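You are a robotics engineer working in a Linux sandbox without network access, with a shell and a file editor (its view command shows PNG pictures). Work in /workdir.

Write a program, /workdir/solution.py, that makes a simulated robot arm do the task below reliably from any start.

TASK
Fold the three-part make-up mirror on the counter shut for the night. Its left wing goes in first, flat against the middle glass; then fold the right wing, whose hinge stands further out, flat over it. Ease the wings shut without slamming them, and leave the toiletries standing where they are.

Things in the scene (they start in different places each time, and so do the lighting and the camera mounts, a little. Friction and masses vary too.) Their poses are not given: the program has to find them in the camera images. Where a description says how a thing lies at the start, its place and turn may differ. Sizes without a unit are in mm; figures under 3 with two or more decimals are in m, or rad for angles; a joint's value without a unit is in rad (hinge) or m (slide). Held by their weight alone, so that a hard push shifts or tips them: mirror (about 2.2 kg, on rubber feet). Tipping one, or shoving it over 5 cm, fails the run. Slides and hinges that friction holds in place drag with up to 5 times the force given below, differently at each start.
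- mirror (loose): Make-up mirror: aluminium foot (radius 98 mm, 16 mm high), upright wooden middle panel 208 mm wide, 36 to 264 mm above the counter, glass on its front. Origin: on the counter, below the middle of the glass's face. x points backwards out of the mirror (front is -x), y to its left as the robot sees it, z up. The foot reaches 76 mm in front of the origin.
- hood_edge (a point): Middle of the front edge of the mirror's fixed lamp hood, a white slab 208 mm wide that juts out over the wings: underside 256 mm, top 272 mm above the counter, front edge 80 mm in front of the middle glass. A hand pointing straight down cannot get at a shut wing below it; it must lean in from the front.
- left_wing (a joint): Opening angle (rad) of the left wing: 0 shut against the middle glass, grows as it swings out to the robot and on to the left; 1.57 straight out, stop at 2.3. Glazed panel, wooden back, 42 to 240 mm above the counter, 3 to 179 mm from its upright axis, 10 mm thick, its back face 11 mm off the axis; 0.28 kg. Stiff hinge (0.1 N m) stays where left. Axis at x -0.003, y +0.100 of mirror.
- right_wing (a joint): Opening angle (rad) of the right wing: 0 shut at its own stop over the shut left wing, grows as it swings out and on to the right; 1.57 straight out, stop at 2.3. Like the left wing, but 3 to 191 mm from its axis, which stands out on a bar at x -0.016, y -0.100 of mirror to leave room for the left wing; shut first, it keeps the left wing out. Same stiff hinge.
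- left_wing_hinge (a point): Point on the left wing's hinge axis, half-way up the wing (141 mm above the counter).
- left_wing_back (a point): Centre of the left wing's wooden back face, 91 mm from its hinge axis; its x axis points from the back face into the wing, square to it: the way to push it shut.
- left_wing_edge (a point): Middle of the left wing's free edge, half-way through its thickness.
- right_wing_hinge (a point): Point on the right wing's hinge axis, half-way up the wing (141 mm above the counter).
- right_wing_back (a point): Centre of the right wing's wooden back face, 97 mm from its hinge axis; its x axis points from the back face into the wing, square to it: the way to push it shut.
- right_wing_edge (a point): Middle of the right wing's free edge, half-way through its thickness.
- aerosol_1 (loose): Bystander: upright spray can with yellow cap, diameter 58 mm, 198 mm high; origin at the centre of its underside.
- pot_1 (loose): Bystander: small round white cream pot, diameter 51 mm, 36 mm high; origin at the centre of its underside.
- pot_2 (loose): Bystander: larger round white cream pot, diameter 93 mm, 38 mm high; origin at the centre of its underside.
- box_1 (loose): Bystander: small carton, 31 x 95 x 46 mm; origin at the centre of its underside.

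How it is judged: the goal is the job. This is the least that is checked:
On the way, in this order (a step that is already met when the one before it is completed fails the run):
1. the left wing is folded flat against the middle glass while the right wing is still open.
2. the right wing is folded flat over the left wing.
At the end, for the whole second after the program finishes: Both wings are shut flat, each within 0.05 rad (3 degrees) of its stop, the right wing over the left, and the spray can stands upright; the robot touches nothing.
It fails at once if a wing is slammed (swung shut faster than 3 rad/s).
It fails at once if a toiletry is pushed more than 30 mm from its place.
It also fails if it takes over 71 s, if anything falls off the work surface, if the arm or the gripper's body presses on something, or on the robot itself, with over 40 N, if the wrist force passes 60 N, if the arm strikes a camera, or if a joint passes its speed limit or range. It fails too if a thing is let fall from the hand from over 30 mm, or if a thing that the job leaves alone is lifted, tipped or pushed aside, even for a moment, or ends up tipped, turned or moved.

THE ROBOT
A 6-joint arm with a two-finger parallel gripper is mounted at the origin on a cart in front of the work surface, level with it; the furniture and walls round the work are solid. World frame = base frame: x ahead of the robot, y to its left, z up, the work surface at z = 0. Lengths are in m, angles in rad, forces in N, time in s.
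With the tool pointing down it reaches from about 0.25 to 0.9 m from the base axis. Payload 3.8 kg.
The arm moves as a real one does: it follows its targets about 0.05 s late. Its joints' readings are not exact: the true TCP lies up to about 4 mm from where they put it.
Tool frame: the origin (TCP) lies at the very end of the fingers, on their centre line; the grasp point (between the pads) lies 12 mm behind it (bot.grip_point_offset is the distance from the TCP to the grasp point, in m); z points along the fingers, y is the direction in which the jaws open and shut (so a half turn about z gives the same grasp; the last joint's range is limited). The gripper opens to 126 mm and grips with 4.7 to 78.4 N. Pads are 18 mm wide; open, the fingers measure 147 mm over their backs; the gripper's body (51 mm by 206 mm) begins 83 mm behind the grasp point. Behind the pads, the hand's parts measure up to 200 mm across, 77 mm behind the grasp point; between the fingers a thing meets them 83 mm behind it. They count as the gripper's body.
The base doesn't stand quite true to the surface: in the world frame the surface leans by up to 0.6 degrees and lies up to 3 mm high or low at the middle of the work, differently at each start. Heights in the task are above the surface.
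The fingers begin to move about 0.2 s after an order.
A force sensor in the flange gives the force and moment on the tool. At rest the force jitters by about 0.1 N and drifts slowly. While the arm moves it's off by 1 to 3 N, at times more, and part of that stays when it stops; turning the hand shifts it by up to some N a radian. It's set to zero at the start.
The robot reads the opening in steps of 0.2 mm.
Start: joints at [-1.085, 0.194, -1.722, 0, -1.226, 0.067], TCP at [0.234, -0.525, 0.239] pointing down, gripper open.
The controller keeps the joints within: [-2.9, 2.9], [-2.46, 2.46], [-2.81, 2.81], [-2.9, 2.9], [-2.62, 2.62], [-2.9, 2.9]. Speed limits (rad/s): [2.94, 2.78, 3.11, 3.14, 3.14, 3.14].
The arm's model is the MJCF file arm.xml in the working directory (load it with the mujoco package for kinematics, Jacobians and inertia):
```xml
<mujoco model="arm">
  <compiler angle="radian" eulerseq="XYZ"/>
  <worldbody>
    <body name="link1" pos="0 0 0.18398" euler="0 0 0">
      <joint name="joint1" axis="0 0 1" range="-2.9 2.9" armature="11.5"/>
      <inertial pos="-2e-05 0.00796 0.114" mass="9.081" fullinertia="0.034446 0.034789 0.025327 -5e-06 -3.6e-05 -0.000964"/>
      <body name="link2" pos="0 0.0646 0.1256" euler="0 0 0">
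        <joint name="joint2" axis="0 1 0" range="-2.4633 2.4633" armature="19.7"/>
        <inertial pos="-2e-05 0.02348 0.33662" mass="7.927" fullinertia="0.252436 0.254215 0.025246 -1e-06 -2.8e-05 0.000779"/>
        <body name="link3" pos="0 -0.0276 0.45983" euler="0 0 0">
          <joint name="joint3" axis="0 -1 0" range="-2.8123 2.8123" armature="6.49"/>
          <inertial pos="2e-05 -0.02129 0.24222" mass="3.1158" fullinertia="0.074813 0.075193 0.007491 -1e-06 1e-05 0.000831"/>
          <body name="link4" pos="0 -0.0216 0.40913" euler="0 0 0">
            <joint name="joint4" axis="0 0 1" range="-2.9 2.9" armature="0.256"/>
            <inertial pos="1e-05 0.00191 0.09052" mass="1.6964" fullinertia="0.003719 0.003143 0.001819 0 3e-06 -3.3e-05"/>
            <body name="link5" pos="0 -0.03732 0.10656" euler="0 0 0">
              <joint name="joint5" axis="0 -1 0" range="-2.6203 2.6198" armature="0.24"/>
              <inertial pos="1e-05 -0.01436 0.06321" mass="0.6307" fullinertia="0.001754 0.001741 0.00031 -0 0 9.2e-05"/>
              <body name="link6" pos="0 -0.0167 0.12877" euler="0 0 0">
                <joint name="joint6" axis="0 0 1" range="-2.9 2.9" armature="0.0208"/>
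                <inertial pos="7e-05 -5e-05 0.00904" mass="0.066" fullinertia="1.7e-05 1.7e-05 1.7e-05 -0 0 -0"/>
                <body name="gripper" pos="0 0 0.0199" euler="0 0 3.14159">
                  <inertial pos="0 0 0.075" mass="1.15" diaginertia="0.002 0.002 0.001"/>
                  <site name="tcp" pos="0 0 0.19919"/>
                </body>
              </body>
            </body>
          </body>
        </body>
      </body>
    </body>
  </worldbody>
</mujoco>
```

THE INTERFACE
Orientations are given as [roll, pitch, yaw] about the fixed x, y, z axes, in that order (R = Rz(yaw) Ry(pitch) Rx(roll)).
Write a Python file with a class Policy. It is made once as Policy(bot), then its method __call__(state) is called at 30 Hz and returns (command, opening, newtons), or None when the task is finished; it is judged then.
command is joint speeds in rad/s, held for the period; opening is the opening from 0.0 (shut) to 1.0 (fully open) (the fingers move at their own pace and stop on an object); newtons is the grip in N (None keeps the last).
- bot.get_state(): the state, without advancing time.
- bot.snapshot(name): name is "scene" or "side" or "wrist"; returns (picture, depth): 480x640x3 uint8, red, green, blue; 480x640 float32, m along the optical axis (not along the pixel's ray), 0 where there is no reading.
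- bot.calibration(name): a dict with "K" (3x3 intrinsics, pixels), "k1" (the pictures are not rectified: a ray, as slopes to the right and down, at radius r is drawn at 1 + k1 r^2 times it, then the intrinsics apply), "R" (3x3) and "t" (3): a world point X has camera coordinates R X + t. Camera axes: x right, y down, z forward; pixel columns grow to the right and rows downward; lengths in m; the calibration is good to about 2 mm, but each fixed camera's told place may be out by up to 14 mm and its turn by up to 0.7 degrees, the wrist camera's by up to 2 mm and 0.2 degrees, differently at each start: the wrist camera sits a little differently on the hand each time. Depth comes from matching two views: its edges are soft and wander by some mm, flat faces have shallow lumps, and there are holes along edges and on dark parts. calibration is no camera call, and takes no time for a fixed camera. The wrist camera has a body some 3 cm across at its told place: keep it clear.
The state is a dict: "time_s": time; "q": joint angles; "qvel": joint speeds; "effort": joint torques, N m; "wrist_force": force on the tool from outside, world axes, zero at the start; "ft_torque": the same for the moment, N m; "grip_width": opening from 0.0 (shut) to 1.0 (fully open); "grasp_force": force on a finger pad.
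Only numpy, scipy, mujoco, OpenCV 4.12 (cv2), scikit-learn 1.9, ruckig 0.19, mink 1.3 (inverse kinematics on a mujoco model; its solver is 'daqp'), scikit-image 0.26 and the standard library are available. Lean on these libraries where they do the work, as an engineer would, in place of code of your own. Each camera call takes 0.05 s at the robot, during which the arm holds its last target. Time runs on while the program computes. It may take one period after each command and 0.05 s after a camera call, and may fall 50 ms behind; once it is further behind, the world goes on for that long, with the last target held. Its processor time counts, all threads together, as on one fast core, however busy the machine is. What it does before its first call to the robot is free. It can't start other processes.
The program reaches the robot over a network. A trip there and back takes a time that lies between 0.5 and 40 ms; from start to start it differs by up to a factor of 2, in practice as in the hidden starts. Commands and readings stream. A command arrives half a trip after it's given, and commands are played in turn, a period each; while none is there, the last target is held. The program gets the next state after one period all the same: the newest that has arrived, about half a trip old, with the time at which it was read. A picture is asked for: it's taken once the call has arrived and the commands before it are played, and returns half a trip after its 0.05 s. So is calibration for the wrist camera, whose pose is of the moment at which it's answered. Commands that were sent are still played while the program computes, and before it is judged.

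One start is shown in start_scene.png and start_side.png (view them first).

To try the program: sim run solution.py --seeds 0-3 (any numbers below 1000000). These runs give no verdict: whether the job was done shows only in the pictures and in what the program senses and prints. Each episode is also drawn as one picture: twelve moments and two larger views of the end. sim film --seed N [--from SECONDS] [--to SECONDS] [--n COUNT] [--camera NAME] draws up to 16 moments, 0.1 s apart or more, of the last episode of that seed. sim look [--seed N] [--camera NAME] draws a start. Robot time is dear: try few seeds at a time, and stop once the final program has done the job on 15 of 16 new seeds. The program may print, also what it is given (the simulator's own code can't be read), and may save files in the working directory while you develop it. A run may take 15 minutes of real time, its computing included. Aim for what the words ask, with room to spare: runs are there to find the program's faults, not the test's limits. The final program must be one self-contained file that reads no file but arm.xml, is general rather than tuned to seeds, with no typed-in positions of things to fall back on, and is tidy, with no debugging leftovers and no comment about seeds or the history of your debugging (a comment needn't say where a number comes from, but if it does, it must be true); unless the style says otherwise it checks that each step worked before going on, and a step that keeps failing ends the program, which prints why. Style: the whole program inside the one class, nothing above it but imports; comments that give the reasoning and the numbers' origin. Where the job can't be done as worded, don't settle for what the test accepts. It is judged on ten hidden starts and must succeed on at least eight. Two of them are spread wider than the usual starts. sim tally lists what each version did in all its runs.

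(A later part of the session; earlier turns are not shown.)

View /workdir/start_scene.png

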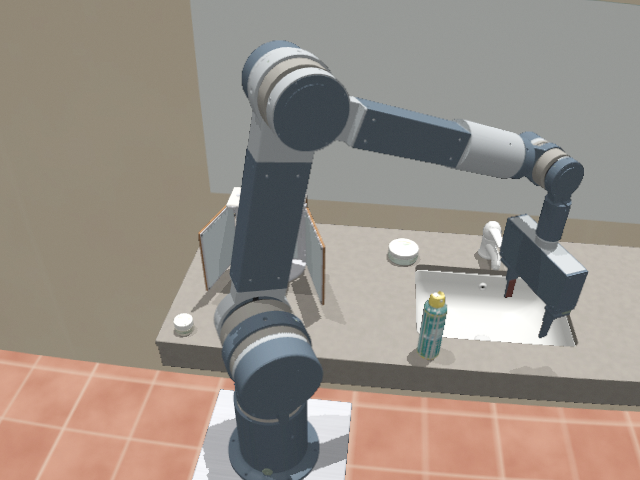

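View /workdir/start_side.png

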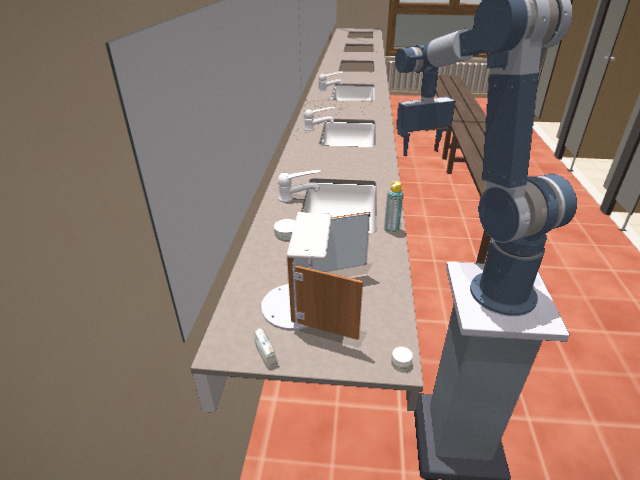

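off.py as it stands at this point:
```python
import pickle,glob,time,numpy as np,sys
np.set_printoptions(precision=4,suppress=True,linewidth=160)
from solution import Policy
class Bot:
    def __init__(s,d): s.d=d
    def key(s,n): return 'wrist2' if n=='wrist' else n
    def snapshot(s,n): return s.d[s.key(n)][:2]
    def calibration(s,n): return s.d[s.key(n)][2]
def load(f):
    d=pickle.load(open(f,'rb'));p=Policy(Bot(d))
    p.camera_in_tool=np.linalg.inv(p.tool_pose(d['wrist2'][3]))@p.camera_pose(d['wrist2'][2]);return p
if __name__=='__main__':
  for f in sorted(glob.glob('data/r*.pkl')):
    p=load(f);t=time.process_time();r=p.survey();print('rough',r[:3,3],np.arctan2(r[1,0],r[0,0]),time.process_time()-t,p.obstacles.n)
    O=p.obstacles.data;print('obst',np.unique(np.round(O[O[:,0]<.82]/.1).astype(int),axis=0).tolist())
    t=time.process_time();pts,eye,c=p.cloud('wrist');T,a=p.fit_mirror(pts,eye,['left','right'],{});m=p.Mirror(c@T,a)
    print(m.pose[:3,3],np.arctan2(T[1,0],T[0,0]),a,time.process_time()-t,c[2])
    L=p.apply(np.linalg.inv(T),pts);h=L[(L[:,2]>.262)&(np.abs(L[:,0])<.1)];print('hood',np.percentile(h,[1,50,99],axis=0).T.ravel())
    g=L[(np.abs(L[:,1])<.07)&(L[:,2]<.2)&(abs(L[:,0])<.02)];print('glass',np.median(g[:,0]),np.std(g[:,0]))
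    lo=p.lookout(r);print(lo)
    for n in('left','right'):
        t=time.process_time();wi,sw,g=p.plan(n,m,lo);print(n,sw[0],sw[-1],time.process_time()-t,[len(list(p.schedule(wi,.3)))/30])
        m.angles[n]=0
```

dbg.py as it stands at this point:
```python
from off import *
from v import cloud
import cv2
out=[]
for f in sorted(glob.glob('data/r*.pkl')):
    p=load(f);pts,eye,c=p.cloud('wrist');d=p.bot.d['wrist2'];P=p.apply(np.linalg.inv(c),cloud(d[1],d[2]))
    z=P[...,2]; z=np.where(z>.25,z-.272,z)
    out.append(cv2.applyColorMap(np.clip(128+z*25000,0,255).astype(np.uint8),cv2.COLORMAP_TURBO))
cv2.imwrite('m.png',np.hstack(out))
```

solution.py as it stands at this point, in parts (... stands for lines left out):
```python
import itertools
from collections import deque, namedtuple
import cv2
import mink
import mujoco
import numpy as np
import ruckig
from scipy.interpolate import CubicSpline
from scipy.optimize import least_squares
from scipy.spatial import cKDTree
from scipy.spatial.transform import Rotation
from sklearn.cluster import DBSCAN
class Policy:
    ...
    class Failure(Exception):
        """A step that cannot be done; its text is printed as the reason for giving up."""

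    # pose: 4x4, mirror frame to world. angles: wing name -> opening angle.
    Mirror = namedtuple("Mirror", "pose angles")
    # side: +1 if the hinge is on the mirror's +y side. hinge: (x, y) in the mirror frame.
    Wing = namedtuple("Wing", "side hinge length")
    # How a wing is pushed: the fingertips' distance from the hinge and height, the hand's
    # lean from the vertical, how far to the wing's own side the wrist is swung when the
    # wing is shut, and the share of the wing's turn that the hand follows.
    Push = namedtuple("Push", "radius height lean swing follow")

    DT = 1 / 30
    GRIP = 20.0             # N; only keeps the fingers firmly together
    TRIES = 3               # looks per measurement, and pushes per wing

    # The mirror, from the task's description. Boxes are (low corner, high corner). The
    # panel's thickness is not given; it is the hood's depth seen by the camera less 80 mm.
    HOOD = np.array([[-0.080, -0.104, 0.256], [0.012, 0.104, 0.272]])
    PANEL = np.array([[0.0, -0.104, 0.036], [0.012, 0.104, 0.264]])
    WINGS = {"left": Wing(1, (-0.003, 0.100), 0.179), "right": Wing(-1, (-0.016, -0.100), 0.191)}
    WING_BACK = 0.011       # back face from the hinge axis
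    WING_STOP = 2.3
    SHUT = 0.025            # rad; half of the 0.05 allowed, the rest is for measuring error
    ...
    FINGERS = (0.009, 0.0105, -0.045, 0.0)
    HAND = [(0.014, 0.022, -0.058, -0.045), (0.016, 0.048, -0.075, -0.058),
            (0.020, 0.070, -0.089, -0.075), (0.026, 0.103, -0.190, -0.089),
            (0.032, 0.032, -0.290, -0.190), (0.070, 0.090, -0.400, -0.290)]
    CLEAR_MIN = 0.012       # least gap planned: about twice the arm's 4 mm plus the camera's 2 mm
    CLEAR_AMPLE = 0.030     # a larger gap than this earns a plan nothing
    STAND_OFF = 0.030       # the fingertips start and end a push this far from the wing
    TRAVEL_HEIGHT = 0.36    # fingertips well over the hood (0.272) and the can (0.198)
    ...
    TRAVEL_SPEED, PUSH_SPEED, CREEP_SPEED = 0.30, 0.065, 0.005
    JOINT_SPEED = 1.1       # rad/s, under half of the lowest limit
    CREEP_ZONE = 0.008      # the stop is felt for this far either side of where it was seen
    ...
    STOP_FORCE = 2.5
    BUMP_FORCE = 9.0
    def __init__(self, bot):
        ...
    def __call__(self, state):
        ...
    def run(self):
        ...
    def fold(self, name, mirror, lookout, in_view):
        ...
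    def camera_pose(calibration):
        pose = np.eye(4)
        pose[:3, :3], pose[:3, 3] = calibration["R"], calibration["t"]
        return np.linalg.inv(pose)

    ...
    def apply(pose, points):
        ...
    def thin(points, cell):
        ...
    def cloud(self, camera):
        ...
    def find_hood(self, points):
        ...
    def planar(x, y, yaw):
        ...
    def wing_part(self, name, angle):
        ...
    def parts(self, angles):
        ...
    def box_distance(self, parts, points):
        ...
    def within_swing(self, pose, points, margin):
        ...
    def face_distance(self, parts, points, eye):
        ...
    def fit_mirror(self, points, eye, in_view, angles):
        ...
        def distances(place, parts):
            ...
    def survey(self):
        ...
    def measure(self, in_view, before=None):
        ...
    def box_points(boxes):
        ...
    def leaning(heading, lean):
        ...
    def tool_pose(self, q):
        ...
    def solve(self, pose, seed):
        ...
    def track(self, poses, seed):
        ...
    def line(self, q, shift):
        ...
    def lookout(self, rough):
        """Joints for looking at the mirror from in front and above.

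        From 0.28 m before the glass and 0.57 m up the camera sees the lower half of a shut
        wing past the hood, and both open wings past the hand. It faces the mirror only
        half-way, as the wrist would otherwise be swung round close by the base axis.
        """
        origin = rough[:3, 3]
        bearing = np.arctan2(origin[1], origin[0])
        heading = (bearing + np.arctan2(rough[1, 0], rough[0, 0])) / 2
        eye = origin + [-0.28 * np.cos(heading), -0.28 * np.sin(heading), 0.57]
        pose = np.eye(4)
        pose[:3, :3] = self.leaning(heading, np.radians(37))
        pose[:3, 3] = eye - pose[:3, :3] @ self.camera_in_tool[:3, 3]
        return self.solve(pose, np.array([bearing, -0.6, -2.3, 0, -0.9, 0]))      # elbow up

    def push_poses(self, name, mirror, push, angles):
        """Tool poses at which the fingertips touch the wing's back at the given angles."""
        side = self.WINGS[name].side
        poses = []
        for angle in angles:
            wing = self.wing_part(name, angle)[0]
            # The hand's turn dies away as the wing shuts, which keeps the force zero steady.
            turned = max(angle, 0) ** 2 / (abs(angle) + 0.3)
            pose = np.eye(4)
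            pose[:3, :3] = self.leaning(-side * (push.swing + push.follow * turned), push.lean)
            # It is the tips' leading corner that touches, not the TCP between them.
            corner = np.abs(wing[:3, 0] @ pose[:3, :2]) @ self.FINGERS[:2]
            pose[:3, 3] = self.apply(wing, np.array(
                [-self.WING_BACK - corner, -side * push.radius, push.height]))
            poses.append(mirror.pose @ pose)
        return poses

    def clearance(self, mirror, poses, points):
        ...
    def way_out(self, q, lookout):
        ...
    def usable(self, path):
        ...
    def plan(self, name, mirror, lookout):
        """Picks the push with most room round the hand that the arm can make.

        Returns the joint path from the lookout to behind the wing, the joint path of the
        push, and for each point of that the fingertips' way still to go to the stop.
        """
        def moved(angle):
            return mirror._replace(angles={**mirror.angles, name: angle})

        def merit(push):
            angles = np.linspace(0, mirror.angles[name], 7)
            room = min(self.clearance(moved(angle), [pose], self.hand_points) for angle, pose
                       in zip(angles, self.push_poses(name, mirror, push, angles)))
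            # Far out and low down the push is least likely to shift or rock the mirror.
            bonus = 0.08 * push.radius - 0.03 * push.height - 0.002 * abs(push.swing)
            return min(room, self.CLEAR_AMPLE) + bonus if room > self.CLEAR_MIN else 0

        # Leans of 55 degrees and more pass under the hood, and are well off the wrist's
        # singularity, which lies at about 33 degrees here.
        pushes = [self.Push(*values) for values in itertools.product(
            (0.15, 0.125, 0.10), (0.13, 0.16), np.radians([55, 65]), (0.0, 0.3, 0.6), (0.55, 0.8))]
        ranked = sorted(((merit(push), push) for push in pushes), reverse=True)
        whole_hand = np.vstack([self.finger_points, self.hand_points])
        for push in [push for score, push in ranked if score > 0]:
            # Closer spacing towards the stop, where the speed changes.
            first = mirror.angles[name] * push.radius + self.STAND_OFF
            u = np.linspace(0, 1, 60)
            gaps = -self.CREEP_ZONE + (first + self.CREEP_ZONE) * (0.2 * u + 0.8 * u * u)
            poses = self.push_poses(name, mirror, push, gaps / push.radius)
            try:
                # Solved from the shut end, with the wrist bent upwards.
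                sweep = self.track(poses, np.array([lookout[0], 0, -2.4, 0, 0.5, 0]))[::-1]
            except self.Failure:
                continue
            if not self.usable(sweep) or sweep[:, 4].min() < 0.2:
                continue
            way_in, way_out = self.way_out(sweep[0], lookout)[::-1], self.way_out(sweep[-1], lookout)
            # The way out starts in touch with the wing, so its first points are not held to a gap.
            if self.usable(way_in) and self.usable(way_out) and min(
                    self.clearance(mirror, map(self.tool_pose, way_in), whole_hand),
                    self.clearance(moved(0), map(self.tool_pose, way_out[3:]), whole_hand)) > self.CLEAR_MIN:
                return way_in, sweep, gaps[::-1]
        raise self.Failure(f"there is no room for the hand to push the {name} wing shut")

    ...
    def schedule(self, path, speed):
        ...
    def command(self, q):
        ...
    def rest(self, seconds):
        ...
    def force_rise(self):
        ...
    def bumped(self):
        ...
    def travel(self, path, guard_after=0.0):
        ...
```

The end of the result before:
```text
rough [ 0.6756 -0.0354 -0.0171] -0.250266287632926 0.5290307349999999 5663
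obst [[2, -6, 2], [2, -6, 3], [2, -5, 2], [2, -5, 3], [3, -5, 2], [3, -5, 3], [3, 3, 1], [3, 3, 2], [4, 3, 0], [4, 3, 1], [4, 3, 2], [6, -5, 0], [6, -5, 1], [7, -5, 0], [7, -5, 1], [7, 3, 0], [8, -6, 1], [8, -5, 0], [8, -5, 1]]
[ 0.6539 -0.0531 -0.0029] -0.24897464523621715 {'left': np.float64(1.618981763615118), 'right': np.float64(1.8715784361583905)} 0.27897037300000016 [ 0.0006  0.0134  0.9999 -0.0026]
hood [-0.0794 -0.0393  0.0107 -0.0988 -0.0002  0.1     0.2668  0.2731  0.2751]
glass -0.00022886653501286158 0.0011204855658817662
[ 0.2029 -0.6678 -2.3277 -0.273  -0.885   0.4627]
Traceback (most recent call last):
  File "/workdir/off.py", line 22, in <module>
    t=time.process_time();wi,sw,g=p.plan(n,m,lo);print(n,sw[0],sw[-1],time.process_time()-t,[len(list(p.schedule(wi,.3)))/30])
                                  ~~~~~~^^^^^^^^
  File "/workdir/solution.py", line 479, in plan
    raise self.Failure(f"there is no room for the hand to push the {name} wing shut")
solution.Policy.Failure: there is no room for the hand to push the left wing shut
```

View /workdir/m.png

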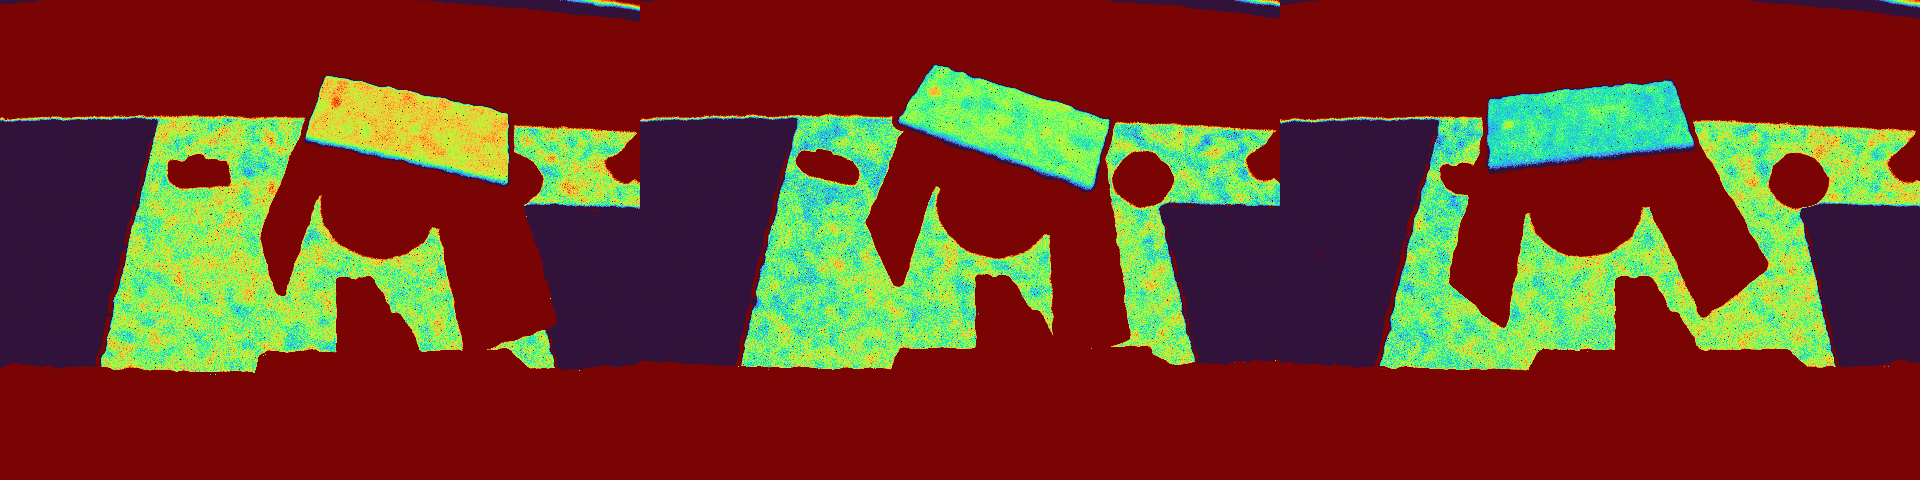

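```bash
cd /workdir; cat > dbg.py <<'E'
from off import *
import itertools
p=load('data/r0.pkl');r=p.survey();pts,eye,c=p.cloud('wrist');T,a=p.fit_mirror(pts,eye,['left','right'],{});m=p.Mirror(c@T,a);lo=p.lookout(r)
name='left'
mv=lambda a:m._replace(angles={**m.angles,name:a})
for v in itertools.product((.15,.125,.1),(.13,.16),np.radians([55,65]),(0,.3,.6),(.55,.8)):
    push=p.Push(*v);A=np.linspace(0,m.angles[name],7)
    c=np.array([p.clearance(mv(a),[x],p.hand_points) for a,x in zip(A,p.push_poses(name,m,push,A))])
    if c.min()>.015:
        g=np.linspace(0,m.angles[name]+.2,50)
        try: sw=p.track(p.push_poses(name,m,push,g),np.array([lo[0],0,-2.4,0,.5,0]))
        except Exception as e: print(e);continue
        wi=p.way_out(sw[-1],lo);wo=p.way_out(sw[0],lo);H=np.vstack([p.finger_points,p.hand_points])
        print(np.array(v),c.min().round(3),sw[0],sw[-1],p.usable(sw),p.usable(wi),p.usable(wo),wo[:,2].min().round(2),p.clearance(m,map(p.tool_pose,wi),H).round(3),p.clearance(mv(0),map(p.tool_pose,wo[3:]),H).round(3))
E
python dbg.py | cut -c1-230
```

```text
[0.125  0.13   0.9599 0.3    0.55  ] 0.018 [ 0.1733  0.2204 -2.2266  1.3803  0.575  -0.8656] [ 0.5694  0.6436 -1.5783  2.2938  1.4705 -0.8221] True True True -2.49 0.026 0.015
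[0.125  0.13   0.9599 0.3    0.8   ] 0.022 [ 0.1733  0.2204 -2.2266  1.3803  0.575  -0.8656] [ 0.4756  0.7921 -1.3326  2.4673  1.711  -0.7163] True True True -2.49 0.026 0.015
[0.125  0.16   1.1345 0.3    0.8   ] 0.021 [ 0.2551  0.2459 -2.2796  1.1795  0.7756 -0.6194] [ 0.5096  0.8579 -1.2585  2.3708  1.8676 -0.7251] True True True -2.55 0.02 0.014
[0.1    0.13   0.9599 0.     0.8   ] 0.016 [ 0.1092  0.1732 -2.3218  0.8096  0.3964 -0.5466] [ 0.52    0.6985 -1.4856  2.319   1.5207 -0.829 ] True True True -2.47 0.019 0.016
[0.1    0.13   0.9599 0.3    0.55  ] 0.016 [ 0.2225  0.2379 -2.2005  1.4382  0.6049 -0.8899] [ 0.5379  0.6614 -1.5469  2.2777  1.4603 -0.8491] True True True -2.49 0.019 0.015
[0.1    0.13   0.9599 0.3    0.8   ] 0.028 [ 0.2225  0.2379 -2.2005  1.4382  0.6049 -0.8899] [ 0.4493  0.8155 -1.2897  2.4495  1.7119 -0.7463] True True True -2.49 0.015 0.015
[0.1    0.13   1.1345 0.6    0.8   ] 0.019 [ 0.3785  0.4473 -2.0585  1.5812  1.0127 -0.708 ] [ 0.3915  1.0348 -1.01    2.4895  2.0276 -0.6494] True True True -2.52 -0.018 0.017
[0.1    0.16   0.9599 0.     0.8   ] 0.016 [ 0.0892  0.0939 -2.3049  0.9712  0.3256 -0.7357] [ 0.5195  0.6577 -1.4816  2.3199  1.5509 -0.8622] True True True -2.45 0.021 0.006
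[0.1    0.16   1.1345 0.     0.8   ] 0.019 [ 0.1601  0.192  -2.3985  0.6299  0.6466 -0.3332] [ 0.564   0.754  -1.436   2.2179  1.6642 -0.8042] True True True -2.56 0.012 0.016
[0.1    0.16   1.1345 0.3    0.55  ] 0.02 [ 0.3044  0.264  -2.2496  1.2408  0.7983 -0.6495] [ 0.5851  0.7144 -1.5042  2.1757  1.6019 -0.8126] True True True -2.54 0.007 0.014
[0.1    0.16   1.1345 0.3    0.8   ] 0.024 [ 0.3044  0.264  -2.2496  1.2408  0.7983 -0.6495] [ 0.4837  0.8806 -1.2157  2.3484  1.8662 -0.7565] True True True -2.54 0.008 0.014
[0.1    0.16   1.1345 0.6    0.55  ] 0.018 [ 0.3735  0.3804 -2.0618  1.6171  1.0114 -0.7831] [ 0.5094  0.8434 -1.2807  2.31    1.8064 -0.7742] True True True -2.52 0.01 0.009
[0.1    0.16   1.1345 0.6    0.8   ] 0.018 [ 0.3735  0.3804 -2.0618  1.6171  1.0114 -0.7831] [ 0.3915  0.9975 -1.0119  2.4785  2.0556 -0.6736] True True True -2.52 -0.018 0.009
```

```bash
cd /workdir; python - <<'E'
s=open('solution.py').read()
s=s.replace('''            way_in, way_out = self.way_out(sweep[0], lookout)[::-1], self.way_out(sweep[-1], lookout)
''','''            way_in = self.way_out(sweep[0], lookout)[::-1]
            way_out = self.way_out(sweep[::-1][np.argmin(np.abs(gaps))], lookout)
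''')
s=s.replace("(0.15, 0.125, 0.10), (0.13, 0.16), np.radians([55, 65]), (0.0, 0.3, 0.6), (0.55, 0.8))]","(0.15, 0.125, 0.10), (0.11, 0.14), np.radians([55, 65]), (0.0, 0.25, 0.5), (0.6, 0.8))]")
open('solution.py','w').write(s)
E
cat > mc.py <<'E'
from off import *
from scipy.spatial import cKDTree
p=load('data/r0.pkl');print(len(p.hand_points));rng=np.random.default_rng(int(sys.argv[1]))
last=[None];pp=p.push_poses
def spy(n,m,push,a): last[0]=push;return pp(n,m,push,a)
p.push_poses=spy
for i in range(int(sys.argv[2])):
    x,y,yaw=rng.uniform(.59,.72),rng.uniform(-.12,.14),rng.uniform(-.55,.45)
    a={'left':rng.uniform(1.35,2.25),'right':rng.uniform(1.4,2.25)}
    cx,cy=rng.uniform(.31,.39),rng.choice([-1,1])*rng.uniform(.28,.38)
    O=[[cx+.029*np.cos(t),cy+.029*np.sin(t),z] for t in np.arange(0,6.3,.4) for z in np.arange(.06,.2,.01)]
    O+=[[.87,yy,z] for yy in np.arange(-.6,.6,.02) for z in np.arange(.06,.3,.02)]
    p.obstacles=cKDTree(O);m=p.Mirror(p.planar(x,y,yaw),dict(a));s=f"{x:.2f} {y:+.2f} {yaw:+.2f} L{a['left']:.2f} R{a['right']:.2f} can {cx:.2f} {cy:+.2f}"
    lo=p.lookout(m.pose)
    for n in('left','right'):
        t=time.process_time()
        try:
            wi,sw,g=p.plan(n,m,lo);t=time.process_time()-t
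            c=min(p.clearance(m._replace(angles={**m.angles,n:np.clip(gg/last[0].radius,0,m.angles[n])}),[p.tool_pose(q)],p.hand_points) for q,gg in zip(sw,g) if gg>=0)
            s+=f" | {np.round(last[0],3).tolist()} c{c:.3f} in{p.clearance(m,map(p.tool_pose,wi),np.vstack([p.hand_points,p.finger_points])):.3f} {t:.1f}s"
        except p.Failure as e: s+=' | FAIL '+n
        m.angles[n]=0
    print(s)
E
export OMP_NUM_THREADS=1; python off.py | grep -v obst; for i in 1 2 3 4; do python mc.py $i 10 > mc$i.txt & done; wait; cat mc?.txt
```

```text
rough [ 0.6756 -0.0354 -0.0171] -0.250266287632926 0.2632669619999999 5663
[ 0.6539 -0.0531 -0.0029] -0.24897464523621715 {'left': np.float64(1.618981763615118), 'right': np.float64(1.8715784361583905)} 0.23962589999999984 [ 0.0006  0.0134  0.9999 -0.0026]
hood [-0.0794 -0.0393  0.0107 -0.0988 -0.0002  0.1     0.2668  0.2731  0.2751]
glass -0.00022886653501286158 0.0011204855658817662
[ 0.2029 -0.6678 -2.3277 -0.273  -0.885   0.4627]
left [ 0.4473  0.8331 -1.236   2.4618  1.7546 -0.7517] [ 0.19    0.2089 -2.2073  1.3957  0.5482 -0.9138] 0.5802680849999999 [3.3333333333333335]
814
0.66 +0.13 -0.41 L2.20 R1.67 can 0.34 -0.32 | FAIL left | FAIL right
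0.66 -0.11 +0.20 L1.83 R1.68 can 0.37 +0.31 | [0.1, 0.11, 0.96, 0.5, 0.8] c0.019 in0.021 0.6s | [0.15, 0.11, 1.134, 0.25, 0.8] c0.034 in0.027 0.5s
0.65 -0.09 -0.15 L1.53 R1.62 can 0.37 -0.33 | [0.1, 0.11, 1.134, 0.5, 0.8] c0.026 in0.015 0.6s | FAIL right
0.72 +0.13 +0.17 L1.84 R1.64 can 0.32 -0.38 | [0.1, 0.11, 1.134, 0.5, 0.6] c0.026 in0.014 0.7s | [0.15, 0.11, 0.96, 0.25, 0.8] c0.030 in0.031 0.6s
0.66 -0.09 +0.07 L2.05 R1.92 can 0.38 -0.33 | [0.125, 0.11, 1.134, 0.25, 0.8] c0.027 in0.026 0.6s | FAIL right
0.65 -0.10 +0.09 L2.12 R1.90 can 0.33 -0.36 | [0.125, 0.11, 1.134, 0.25, 0.8] c0.026 in0.024 0.7s | [0.125, 0.14, 0.96, 0.25, 0.8] c0.008 in0.016 0.6s
0.66 +0.01 +0.20 L1.48 R2.10 can 0.36 +0.30 | [0.1, 0.14, 0.96, 0.0, 0.8] c0.019 in0.018 0.9s | [0.15, 0.14, 0.96, 0.25, 0.8] c0.020 in0.020 1.0s
0.69 -0.07 -0.47 L2.12 R2.13 can 0.38 +0.33 | FAIL left | [0.15, 0.11, 1.134, 0.25, 0.8] c0.032 in0.031 0.7s
0.63 -0.12 +0.10 L2.00 R2.11 can 0.33 -0.34 | [0.125, 0.11, 1.134, 0.25, 0.8] c0.032 in0.028 0.7s | FAIL right
0.69 +0.13 -0.40 L1.78 R2.16 can 0.34 -0.34 | [0.15, 0.11, 1.134, 0.25, 0.6] c0.027 in0.019 0.9s | [0.15, 0.11, 0.96, 0.25, 0.8] c0.019 in0.023 0.5s
814
0.62 -0.04 +0.26 L1.43 R1.91 can 0.37 +0.29 | FAIL left | [0.15, 0.11, 0.96, 0.25, 0.8] c0.028 in0.014 0.9s
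0.63 +0.05 +0.01 L1.49 R1.77 can 0.36 -0.32 | [0.1, 0.11, 1.134, 0.25, 0.8] c0.035 in0.014 0.7s | [0.1, 0.14, 0.96, 0.25, 0.8] c0.029 in0.021 0.8s
0.67 +0.13 +0.13 L1.70 R1.56 can 0.34 +0.37 | FAIL left | [0.15, 0.11, 1.134, 0.25, 0.8] c0.034 in0.031 0.7s
0.69 -0.04 +0.37 L1.77 R1.99 can 0.32 +0.29 | [0.1, 0.11, 0.96, 0.5, 0.8] c0.014 in0.026 0.8s | [0.15, 0.11, 1.134, 0.25, 0.6] c0.022 in0.019 0.7s
0.62 +0.11 +0.13 L2.11 R1.95 can 0.34 +0.34 | FAIL left | [0.15, 0.11, 1.134, 0.25, 0.8] c0.033 in0.030 0.5s
0.70 -0.01 +0.34 L1.90 R2.10 can 0.35 +0.35 | [0.1, 0.11, 0.96, 0.5, 0.8] c0.014 in0.023 0.7s | [0.15, 0.14, 0.96, 0.25, 0.6] c0.014 in0.014 1.1s
0.63 +0.02 -0.33 L1.44 R1.43 can 0.37 +0.37 | FAIL left | FAIL right
0.70 -0.02 +0.42 L1.88 R2.05 can 0.34 -0.30 | [0.125, 0.11, 1.134, 0.25, 0.8] c0.033 in0.031 0.6s | FAIL right
0.61 -0.07 +0.05 L1.45 R1.42 can 0.38 -0.33 | [0.1, 0.11, 1.134, 0.5, 0.8] c0.026 in0.027 0.5s | FAIL right
0.65 +0.04 -0.05 L2.19 R2.04 can 0.36 -0.34 | [0.15, 0.11, 1.134, 0.5, 0.6] c0.020 in0.017 1.1s | [0.125, 0.14, 0.96, 0.25, 0.8] c0.027 in0.029 0.6s
814
0.60 -0.06 +0.25 L1.87 R1.48 can 0.34 +0.30 | FAIL left | [0.125, 0.11, 0.96, 0.0, 0.8] c0.021 in0.022 2.4s
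0.69 -0.09 -0.16 L1.82 R1.77 can 0.36 -0.35 | [0.1, 0.14, 1.134, 0.5, 0.6] c0.026 in0.016 0.8s | FAIL right
0.71 -0.05 +0.10 L1.98 R1.65 can 0.31 -0.31 | [0.1, 0.11, 1.134, 0.25, 0.8] c0.026 in0.013 0.6s | [0.15, 0.14, 0.96, 0.25, 0.8] c0.027 in0.031 0.5s
0.63 +0.11 +0.04 L1.77 R2.06 can 0.31 +0.35 | FAIL left | [0.15, 0.11, 1.134, 0.25, 0.8] c0.032 in0.031 0.6s
0.64 -0.10 +0.11 L2.19 R1.58 can 0.36 -0.35 | [0.1, 0.14, 1.134, 0.5, 0.6] c0.024 in0.014 0.8s | FAIL right
0.68 -0.06 +0.28 L1.94 R1.98 can 0.38 -0.32 | [0.125, 0.11, 1.134, 0.25, 0.8] c0.033 in0.031 0.6s | FAIL right
0.69 +0.11 -0.45 L2.11 R1.73 can 0.35 -0.35 | FAIL left | [0.1, 0.14, 1.134, 0.5, 0.8] c0.014 in0.022 1.3s
0.63 +0.11 -0.27 L1.86 R1.74 can 0.36 -0.30 | FAIL left | FAIL right
0.61 +0.07 +0.20 L1.86 R2.18 can 0.33 -0.30 | [0.15, 0.11, 1.134, 0.25, 0.8] c0.031 in0.031 0.6s | [0.15, 0.14, 0.96, 0.25, 0.8] c0.024 in0.026 0.6s
0.72 +0.04 +0.06 L2.22 R2.07 can 0.37 +0.29 | FAIL left | [0.15, 0.11, 1.134, 0.25, 0.8] c0.026 in0.026 0.7s
814
0.71 +0.01 +0.43 L1.42 R1.92 can 0.34 +0.30 | [0.1, 0.14, 0.96, 0.0, 0.8] c0.019 in0.029 0.7s | [0.15, 0.14, 0.96, 0.25, 0.6] c0.019 in0.019 1.0s
0.70 +0.02 +0.35 L1.78 R1.77 can 0.37 +0.38 | FAIL left | [0.15, 0.11, 1.134, 0.0, 0.8] c0.027 in0.031 0.8s
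0.64 +0.13 +0.38 L1.51 R1.92 can 0.37 -0.35 | [0.1, 0.11, 1.134, 0.25, 0.8] c0.035 in0.032 0.6s | [0.15, 0.14, 0.96, 0.25, 0.8] c0.014 in0.014 0.7s
0.61 +0.01 -0.06 L1.80 R2.21 can 0.34 +0.30 | FAIL left | [0.15, 0.11, 0.96, 0.25, 0.8] c0.027 in0.017 0.7s
0.66 +0.05 +0.39 L1.87 R1.63 can 0.38 -0.35 | [0.1, 0.11, 1.134, 0.5, 0.8] c0.026 in0.017 0.7s | [0.15, 0.14, 0.96, 0.25, 0.8] c0.027 in0.013 0.7s
0.65 -0.06 +0.14 L2.04 R1.56 can 0.35 -0.32 | [0.1, 0.11, 1.134, 0.5, 0.6] c0.026 in0.014 0.8s | [0.1, 0.14, 0.96, 0.5, 0.8] c0.019 in0.019 0.5s
0.61 -0.06 +0.41 L2.15 R1.72 can 0.37 -0.37 | [0.1, 0.14, 1.134, 0.25, 0.8] c0.032 in0.017 0.5s | FAIL right
0.66 +0.09 -0.27 L1.69 R1.70 can 0.39 -0.32 | FAIL left | [0.1, 0.14, 0.96, 0.5, 0.8] c0.020 in0.028 1.3s
0.65 +0.13 +0.35 L1.71 R1.66 can 0.37 +0.32 | FAIL left | [0.15, 0.11, 1.134, 0.25, 0.8] c0.034 in0.031 0.6s
0.70 +0.12 -0.32 L1.42 R2.07 can 0.36 -0.30 | [0.125, 0.11, 1.134, 0.25, 0.8] c0.035 in0.019 0.6s | [0.15, 0.14, 0.96, 0.25, 0.8] c0.027 in0.031 0.5s
Traceback (most recent call last):
  File "/workdir/off.py", line 22, in <module>
    t=time.process_time();wi,sw,g=p.plan(n,m,lo);print(n,sw[0],sw[-1],time.process_time()-t,[len(list(p.schedule(wi,.3)))/30])
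                                  ~~~~~~^^^^^^^^
  File "/workdir/solution.py", line 480, in plan
    raise self.Failure(f"there is no room for the hand to push the {name} wing shut")
solution.Policy.Failure: there is no room for the hand to push the right wing shut
```

```bash
cd /workdir; python - <<'E'
s=open('solution.py').read()
s=s.replace('''    # How a wing is pushed: the fingertips' distance from the hinge and height, the hand's
    # lean from the vertical, how far to the wing's own side the wrist is swung when the
    # wing is shut, and the share of the wing's turn that the hand follows.
    Push = namedtuple("Push", "radius height lean swing follow")
''','''    # How a wing is pushed. radius: the fingertips' distance from the hinge. height, lean:
    # the fingertips' height and the hand's lean from the vertical at the shut wing, and
    # open_height, open_lean: at the open one. swing: how far the wrist is swung to the
    # hinge's side at the shut wing. follow: the share of the wing's turn the hand follows.
    Push = namedtuple("Push", "radius height lean swing open_height open_lean follow")
''')
s=s.replace('''            pose = np.eye(4)
            pose[:3, :3] = self.leaning(-side * (push.swing + push.follow * turned), push.lean)
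''','''            # Between 1.6 and 0.2 rad the hand comes down from over the can to under the hood.
            share = (1 - np.cos(np.pi * np.clip((angle - 0.2) / 1.4, 0, 1))) / 2
            height = push.height + share * (push.open_height - push.height)
            lean = push.lean + share * (push.open_lean - push.lean)
            pose = np.eye(4)
            pose[:3, :3] = self.leaning(-side * (push.swing + push.follow * turned), lean)
''')
s=s.replace("-side * push.radius, push.height]))","-side * push.radius, height]))")
a=s.index("        def merit(push):");b=s.index("        whole_hand =")
s=s[:a]+'''        def merit(push):
            room = self.CLEAR_AMPLE
            for angle in np.linspace(0, mirror.angles[name], 9):
                poses = self.push_poses(name, mirror, push, [angle])
                room = min(room, self.clearance(moved(angle), poses, self.hand_points))
                if room < self.CLEAR_MIN:
                    return 0
            # Far out and low down the push is least likely to shift or rock the mirror.
            return room + 0.12 * push.radius - 0.02 * push.open_height - 0.002 * push.swing

        # Leans of 55 degrees and more pass under the hood, and are well off the wrist's
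        # singularity, which lies at about 33 degrees here. Fingertips at 0.215 m are still
        # 25 mm below the wing's top, and have all the rest of the hand above the can.
        shut_ends = itertools.product((0.15, 0.125, 0.10), (0.115, 0.14), np.radians([55, 65]), (0.0, 0.2, 0.4))
        open_ends = [(0.16, np.radians(50), 0.9), (0.19, np.radians(45), 0.8),
                     (0.215, np.radians(40), 0.8), (0.215, np.radians(35), 0.55)]
        pushes = [self.Push(*shut, *opened) for shut, opened in itertools.product(shut_ends, open_ends)]
        ranked = sorted(((merit(push), push) for push in pushes), reverse=True)
'''+s[b:]
open('solution.py','w').write(s)
E
export OMP_NUM_THREADS=1; for i in 1 2 3 4; do python mc.py $i 12 > mc$i.txt & done; wait; cat mc?.txt
```

```text
814
0.66 +0.13 -0.41 L2.20 R1.67 can 0.34 -0.32 | FAIL left | FAIL right
0.66 -0.11 +0.20 L1.83 R1.68 can 0.37 +0.31 | [0.1, 0.14, 1.134, 0.4, 0.16, 0.873, 0.9] c0.031 in0.027 0.4s | [0.15, 0.14, 1.134, 0.2, 0.16, 0.873, 0.9] c0.028 in0.031 1.0s
0.65 -0.09 -0.15 L1.53 R1.62 can 0.37 -0.33 | [0.1, 0.14, 1.134, 0.4, 0.16, 0.873, 0.9] c0.031 in0.026 0.5s | [0.15, 0.14, 1.134, 0.2, 0.215, 0.698, 0.8] c0.025 in0.031 1.2s
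0.72 +0.13 +0.17 L1.84 R1.64 can 0.32 -0.38 | [0.1, 0.14, 1.134, 0.4, 0.16, 0.873, 0.9] c0.031 in0.017 0.5s | [0.15, 0.14, 1.134, 0.4, 0.16, 0.873, 0.9] c0.031 in0.028 1.3s
0.66 -0.09 +0.07 L2.05 R1.92 can 0.38 -0.33 | [0.125, 0.14, 1.134, 0.4, 0.16, 0.873, 0.9] c0.031 in0.028 1.0s | [0.15, 0.14, 0.96, 0.2, 0.215, 0.698, 0.8] c0.024 in0.031 0.9s
0.65 -0.10 +0.09 L2.12 R1.90 can 0.33 -0.36 | [0.125, 0.14, 1.134, 0.4, 0.16, 0.873, 0.9] c0.031 in0.028 0.8s | [0.125, 0.14, 0.96, 0.2, 0.16, 0.873, 0.9] c0.028 in0.022 1.0s
0.66 +0.01 +0.20 L1.48 R2.10 can 0.36 +0.30 | [0.15, 0.14, 1.134, 0.4, 0.19, 0.785, 0.8] c0.027 in0.030 0.9s | [0.15, 0.14, 1.134, 0.0, 0.16, 0.873, 0.9] c0.023 in0.031 1.9s
0.69 -0.07 -0.47 L2.12 R2.13 can 0.38 +0.33 | [0.15, 0.14, 1.134, 0.4, 0.215, 0.611, 0.55] c0.016 in0.016 0.8s | [0.15, 0.14, 1.134, 0.4, 0.16, 0.873, 0.9] c0.031 in0.029 1.1s
0.63 -0.12 +0.10 L2.00 R2.11 can 0.33 -0.34 | [0.15, 0.14, 1.134, 0.4, 0.16, 0.873, 0.9] c0.031 in0.029 0.9s | [0.15, 0.14, 1.134, 0.0, 0.215, 0.698, 0.8] c0.021 in0.030 0.7s
0.69 +0.13 -0.40 L1.78 R2.16 can 0.34 -0.34 | [0.15, 0.14, 1.134, 0.4, 0.19, 0.785, 0.8] c0.026 in0.031 1.0s | [0.15, 0.14, 1.134, 0.4, 0.16, 0.873, 0.9] c0.031 in0.029 1.5s
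0.59 +0.06 +0.37 L2.09 R2.15 can 0.36 -0.36 | [0.15, 0.14, 1.134, 0.4, 0.16, 0.873, 0.9] c0.031 in0.029 1.2s | [0.15, 0.14, 0.96, 0.0, 0.19, 0.785, 0.8] c0.016 in0.030 5.8s
0.62 +0.10 -0.49 L2.09 R1.54 can 0.34 -0.31 | FAIL left | FAIL right
814
0.62 -0.04 +0.26 L1.43 R1.91 can 0.37 +0.29 | [0.1, 0.14, 1.134, 0.2, 0.16, 0.873, 0.9] c0.029 in0.030 1.1s | [0.15, 0.14, 0.96, 0.0, 0.16, 0.873, 0.9] c0.024 in0.031 1.8s
0.63 +0.05 +0.01 L1.49 R1.77 can 0.36 -0.32 | [0.125, 0.14, 1.134, 0.4, 0.16, 0.873, 0.9] c0.030 in0.027 0.5s | [0.15, 0.14, 1.134, 0.4, 0.16, 0.873, 0.9] c0.031 in0.027 1.0s
0.67 +0.13 +0.13 L1.70 R1.56 can 0.34 +0.37 | [0.1, 0.115, 0.96, 0.4, 0.16, 0.873, 0.9] c0.026 in0.020 0.2s | [0.15, 0.14, 1.134, 0.4, 0.16, 0.873, 0.9] c0.031 in0.028 0.9s
0.69 -0.04 +0.37 L1.77 R1.99 can 0.32 +0.29 | [0.15, 0.14, 1.134, 0.4, 0.16, 0.873, 0.9] c0.030 in0.028 0.6s | [0.15, 0.14, 1.134, 0.4, 0.215, 0.611, 0.55] c0.022 in0.030 1.4s
0.62 +0.11 +0.13 L2.11 R1.95 can 0.34 +0.34 | [0.15, 0.14, 1.134, 0.4, 0.215, 0.611, 0.55] c0.022 in0.030 0.5s | [0.15, 0.14, 1.134, 0.2, 0.16, 0.873, 0.9] c0.028 in0.031 1.0s
0.70 -0.01 +0.34 L1.90 R2.10 can 0.35 +0.35 | [0.15, 0.14, 1.134, 0.4, 0.16, 0.873, 0.9] c0.031 in0.028 0.8s | [0.15, 0.14, 1.134, 0.0, 0.215, 0.698, 0.8] c0.021 in0.030 1.9s
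0.63 +0.02 -0.33 L1.44 R1.43 can 0.37 +0.37 | FAIL left | FAIL right
0.70 -0.02 +0.42 L1.88 R2.05 can 0.34 -0.30 | [0.15, 0.14, 1.134, 0.4, 0.16, 0.873, 0.9] c0.031 in0.028 1.1s | [0.15, 0.14, 0.96, 0.0, 0.215, 0.698, 0.8] c0.020 in0.030 1.5s
0.61 -0.07 +0.05 L1.45 R1.42 can 0.38 -0.33 | [0.1, 0.14, 1.134, 0.4, 0.16, 0.873, 0.9] c0.016 in0.026 0.4s | [0.125, 0.14, 0.96, 0.2, 0.19, 0.785, 0.8] c0.021 in0.021 1.8s
0.65 +0.04 -0.05 L2.19 R2.04 can 0.36 -0.34 | [0.125, 0.14, 1.134, 0.2, 0.16, 0.873, 0.9] c0.027 in0.013 1.1s | [0.15, 0.14, 1.134, 0.2, 0.16, 0.873, 0.9] c0.028 in0.031 1.2s
0.66 +0.13 -0.32 L1.97 R1.87 can 0.31 +0.37 | [0.1, 0.115, 0.96, 0.4, 0.215, 0.611, 0.55] c0.020 in0.023 1.1s | [0.1, 0.14, 1.134, 0.4, 0.16, 0.873, 0.9] c0.031 in0.027 2.3s
0.69 -0.12 -0.25 L1.36 R2.10 can 0.32 -0.29 | [0.15, 0.14, 1.134, 0.4, 0.16, 0.873, 0.9] c0.031 in0.028 1.1s | [0.15, 0.14, 1.134, 0.2, 0.215, 0.698, 0.8] c0.023 in0.031 1.1s
814
0.60 -0.06 +0.25 L1.87 R1.48 can 0.34 +0.30 | [0.1, 0.14, 1.134, 0.4, 0.16, 0.873, 0.9] c0.023 in0.024 0.3s | [0.1, 0.14, 0.96, 0.2, 0.16, 0.873, 0.9] c0.029 in0.018 2.8s
0.69 -0.09 -0.16 L1.82 R1.77 can 0.36 -0.35 | [0.125, 0.14, 1.134, 0.4, 0.16, 0.873, 0.9] c0.017 in0.017 0.4s | [0.15, 0.14, 1.134, 0.4, 0.19, 0.785, 0.8] c0.026 in0.024 1.0s
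0.71 -0.05 +0.10 L1.98 R1.65 can 0.31 -0.31 | [0.1, 0.14, 1.134, 0.4, 0.19, 0.785, 0.8] c0.026 in0.031 0.6s | [0.15, 0.14, 0.96, 0.2, 0.16, 0.873, 0.9] c0.029 in0.031 0.8s
0.63 +0.11 +0.04 L1.77 R2.06 can 0.31 +0.35 | [0.15, 0.115, 0.96, 0.4, 0.19, 0.785, 0.8] c0.023 in0.014 0.6s | [0.15, 0.14, 1.134, 0.2, 0.16, 0.873, 0.9] c0.028 in0.031 0.9s
0.64 -0.10 +0.11 L2.19 R1.58 can 0.36 -0.35 | [0.1, 0.14, 1.134, 0.4, 0.16, 0.873, 0.9] c0.031 in0.012 0.4s | [0.15, 0.14, 0.96, 0.2, 0.215, 0.698, 0.8] c0.024 in0.031 0.9s
0.68 -0.06 +0.28 L1.94 R1.98 can 0.38 -0.32 | [0.15, 0.14, 1.134, 0.4, 0.16, 0.873, 0.9] c0.029 in0.028 0.9s | [0.15, 0.14, 0.96, 0.2, 0.19, 0.785, 0.8] c0.022 in0.031 0.8s
0.69 +0.11 -0.45 L2.11 R1.73 can 0.35 -0.35 | FAIL left | [0.1, 0.14, 1.134, 0.4, 0.16, 0.873, 0.9] c0.031 in0.027 2.4s
0.63 +0.11 -0.27 L1.86 R1.74 can 0.36 -0.30 | [0.1, 0.115, 1.134, 0.4, 0.215, 0.611, 0.55] c0.021 in0.028 1.9s | FAIL right
0.61 +0.07 +0.20 L1.86 R2.18 can 0.33 -0.30 | [0.15, 0.14, 1.134, 0.4, 0.16, 0.873, 0.9] c0.031 in0.028 1.2s | [0.15, 0.14, 0.96, 0.0, 0.16, 0.873, 0.9] c0.023 in0.031 2.5s
0.72 +0.04 +0.06 L2.22 R2.07 can 0.37 +0.29 | [0.15, 0.115, 0.96, 0.4, 0.19, 0.785, 0.8] c0.022 in0.031 1.1s | [0.15, 0.14, 1.134, 0.2, 0.16, 0.873, 0.9] c0.028 in0.031 1.7s
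0.64 -0.10 -0.36 L1.54 R2.13 can 0.32 -0.33 | [0.15, 0.14, 1.134, 0.4, 0.16, 0.873, 0.9] c0.031 in0.028 1.1s | [0.15, 0.115, 1.134, 0.4, 0.215, 0.698, 0.8] c0.027 in0.031 1.3s
0.70 +0.13 +0.16 L1.54 R1.86 can 0.37 -0.29 | [0.125, 0.14, 1.134, 0.4, 0.16, 0.873, 0.9] c0.031 in0.027 1.1s | [0.15, 0.14, 1.134, 0.4, 0.16, 0.873, 0.9] c0.031 in0.028 1.5s
814
0.71 +0.01 +0.43 L1.42 R1.92 can 0.34 +0.30 | [0.125, 0.14, 1.134, 0.4, 0.16, 0.873, 0.9] c0.031 in0.027 0.8s | [0.15, 0.14, 1.134, 0.2, 0.215, 0.698, 0.8] c0.025 in0.031 1.3s
0.70 +0.02 +0.35 L1.78 R1.77 can 0.37 +0.38 | [0.125, 0.14, 1.134, 0.4, 0.16, 0.873, 0.9] c0.030 in0.028 0.5s | [0.15, 0.14, 1.134, 0.2, 0.16, 0.873, 0.9] c0.016 in0.016 1.0s
0.64 +0.13 +0.38 L1.51 R1.92 can 0.37 -0.35 | [0.125, 0.14, 1.134, 0.4, 0.16, 0.873, 0.9] c0.031 in0.027 0.7s | [0.15, 0.14, 1.134, 0.2, 0.16, 0.873, 0.9] c0.025 in0.025 1.0s
0.61 +0.01 -0.06 L1.80 R2.21 can 0.34 +0.30 | [0.15, 0.14, 1.134, 0.2, 0.215, 0.698, 0.8] c0.025 in0.031 0.6s | [0.15, 0.14, 0.96, 0.2, 0.215, 0.698, 0.8] c0.024 in0.031 1.4s
0.66 +0.05 +0.39 L1.87 R1.63 can 0.38 -0.35 | [0.1, 0.14, 1.134, 0.4, 0.16, 0.873, 0.9] c0.031 in0.027 0.4s | [0.15, 0.14, 1.134, 0.2, 0.16, 0.873, 0.9] c0.027 in0.031 0.9s
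0.65 -0.06 +0.14 L2.04 R1.56 can 0.35 -0.32 | [0.1, 0.14, 1.134, 0.4, 0.16, 0.873, 0.9] c0.031 in0.020 0.3s | [0.15, 0.14, 0.96, 0.2, 0.215, 0.698, 0.8] c0.024 in0.031 0.7s
0.61 -0.06 +0.41 L2.15 R1.72 can 0.37 -0.37 | [0.1, 0.14, 1.134, 0.4, 0.16, 0.873, 0.9] c0.031 in0.020 0.4s | [0.125, 0.14, 0.96, 0.0, 0.16, 0.873, 0.9] c0.021 in0.012 1.0s
0.66 +0.09 -0.27 L1.69 R1.70 can 0.39 -0.32 | [0.1, 0.14, 1.134, 0.4, 0.19, 0.785, 0.8] c0.026 in0.013 0.4s | [0.1, 0.14, 1.134, 0.4, 0.16, 0.873, 0.9] c0.031 in0.027 1.8s
0.65 +0.13 +0.35 L1.71 R1.66 can 0.37 +0.32 | [0.1, 0.14, 1.134, 0.2, 0.215, 0.698, 0.8] c0.022 in0.031 0.4s | [0.15, 0.14, 1.134, 0.4, 0.16, 0.873, 0.9] c0.031 in0.028 0.8s
0.70 +0.12 -0.32 L1.42 R2.07 can 0.36 -0.30 | [0.15, 0.14, 1.134, 0.4, 0.16, 0.873, 0.9] c0.031 in0.028 0.6s | [0.15, 0.14, 1.134, 0.4, 0.16, 0.873, 0.9] c0.031 in0.029 0.9s
0.66 -0.10 +0.15 L1.82 R2.00 can 0.32 -0.32 | [0.15, 0.14, 1.134, 0.4, 0.16, 0.873, 0.9] c0.031 in0.028 0.8s | [0.15, 0.14, 0.96, 0.2, 0.19, 0.785, 0.8] c0.021 in0.031 1.0s
0.65 -0.03 +0.08 L1.86 R1.92 can 0.32 +0.30 | [0.125, 0.14, 1.134, 0.4, 0.16, 0.873, 0.9] c0.031 in0.028 0.7s | [0.15, 0.14, 1.134, 0.2, 0.16, 0.873, 0.9] c0.028 in0.031 1.2s
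```

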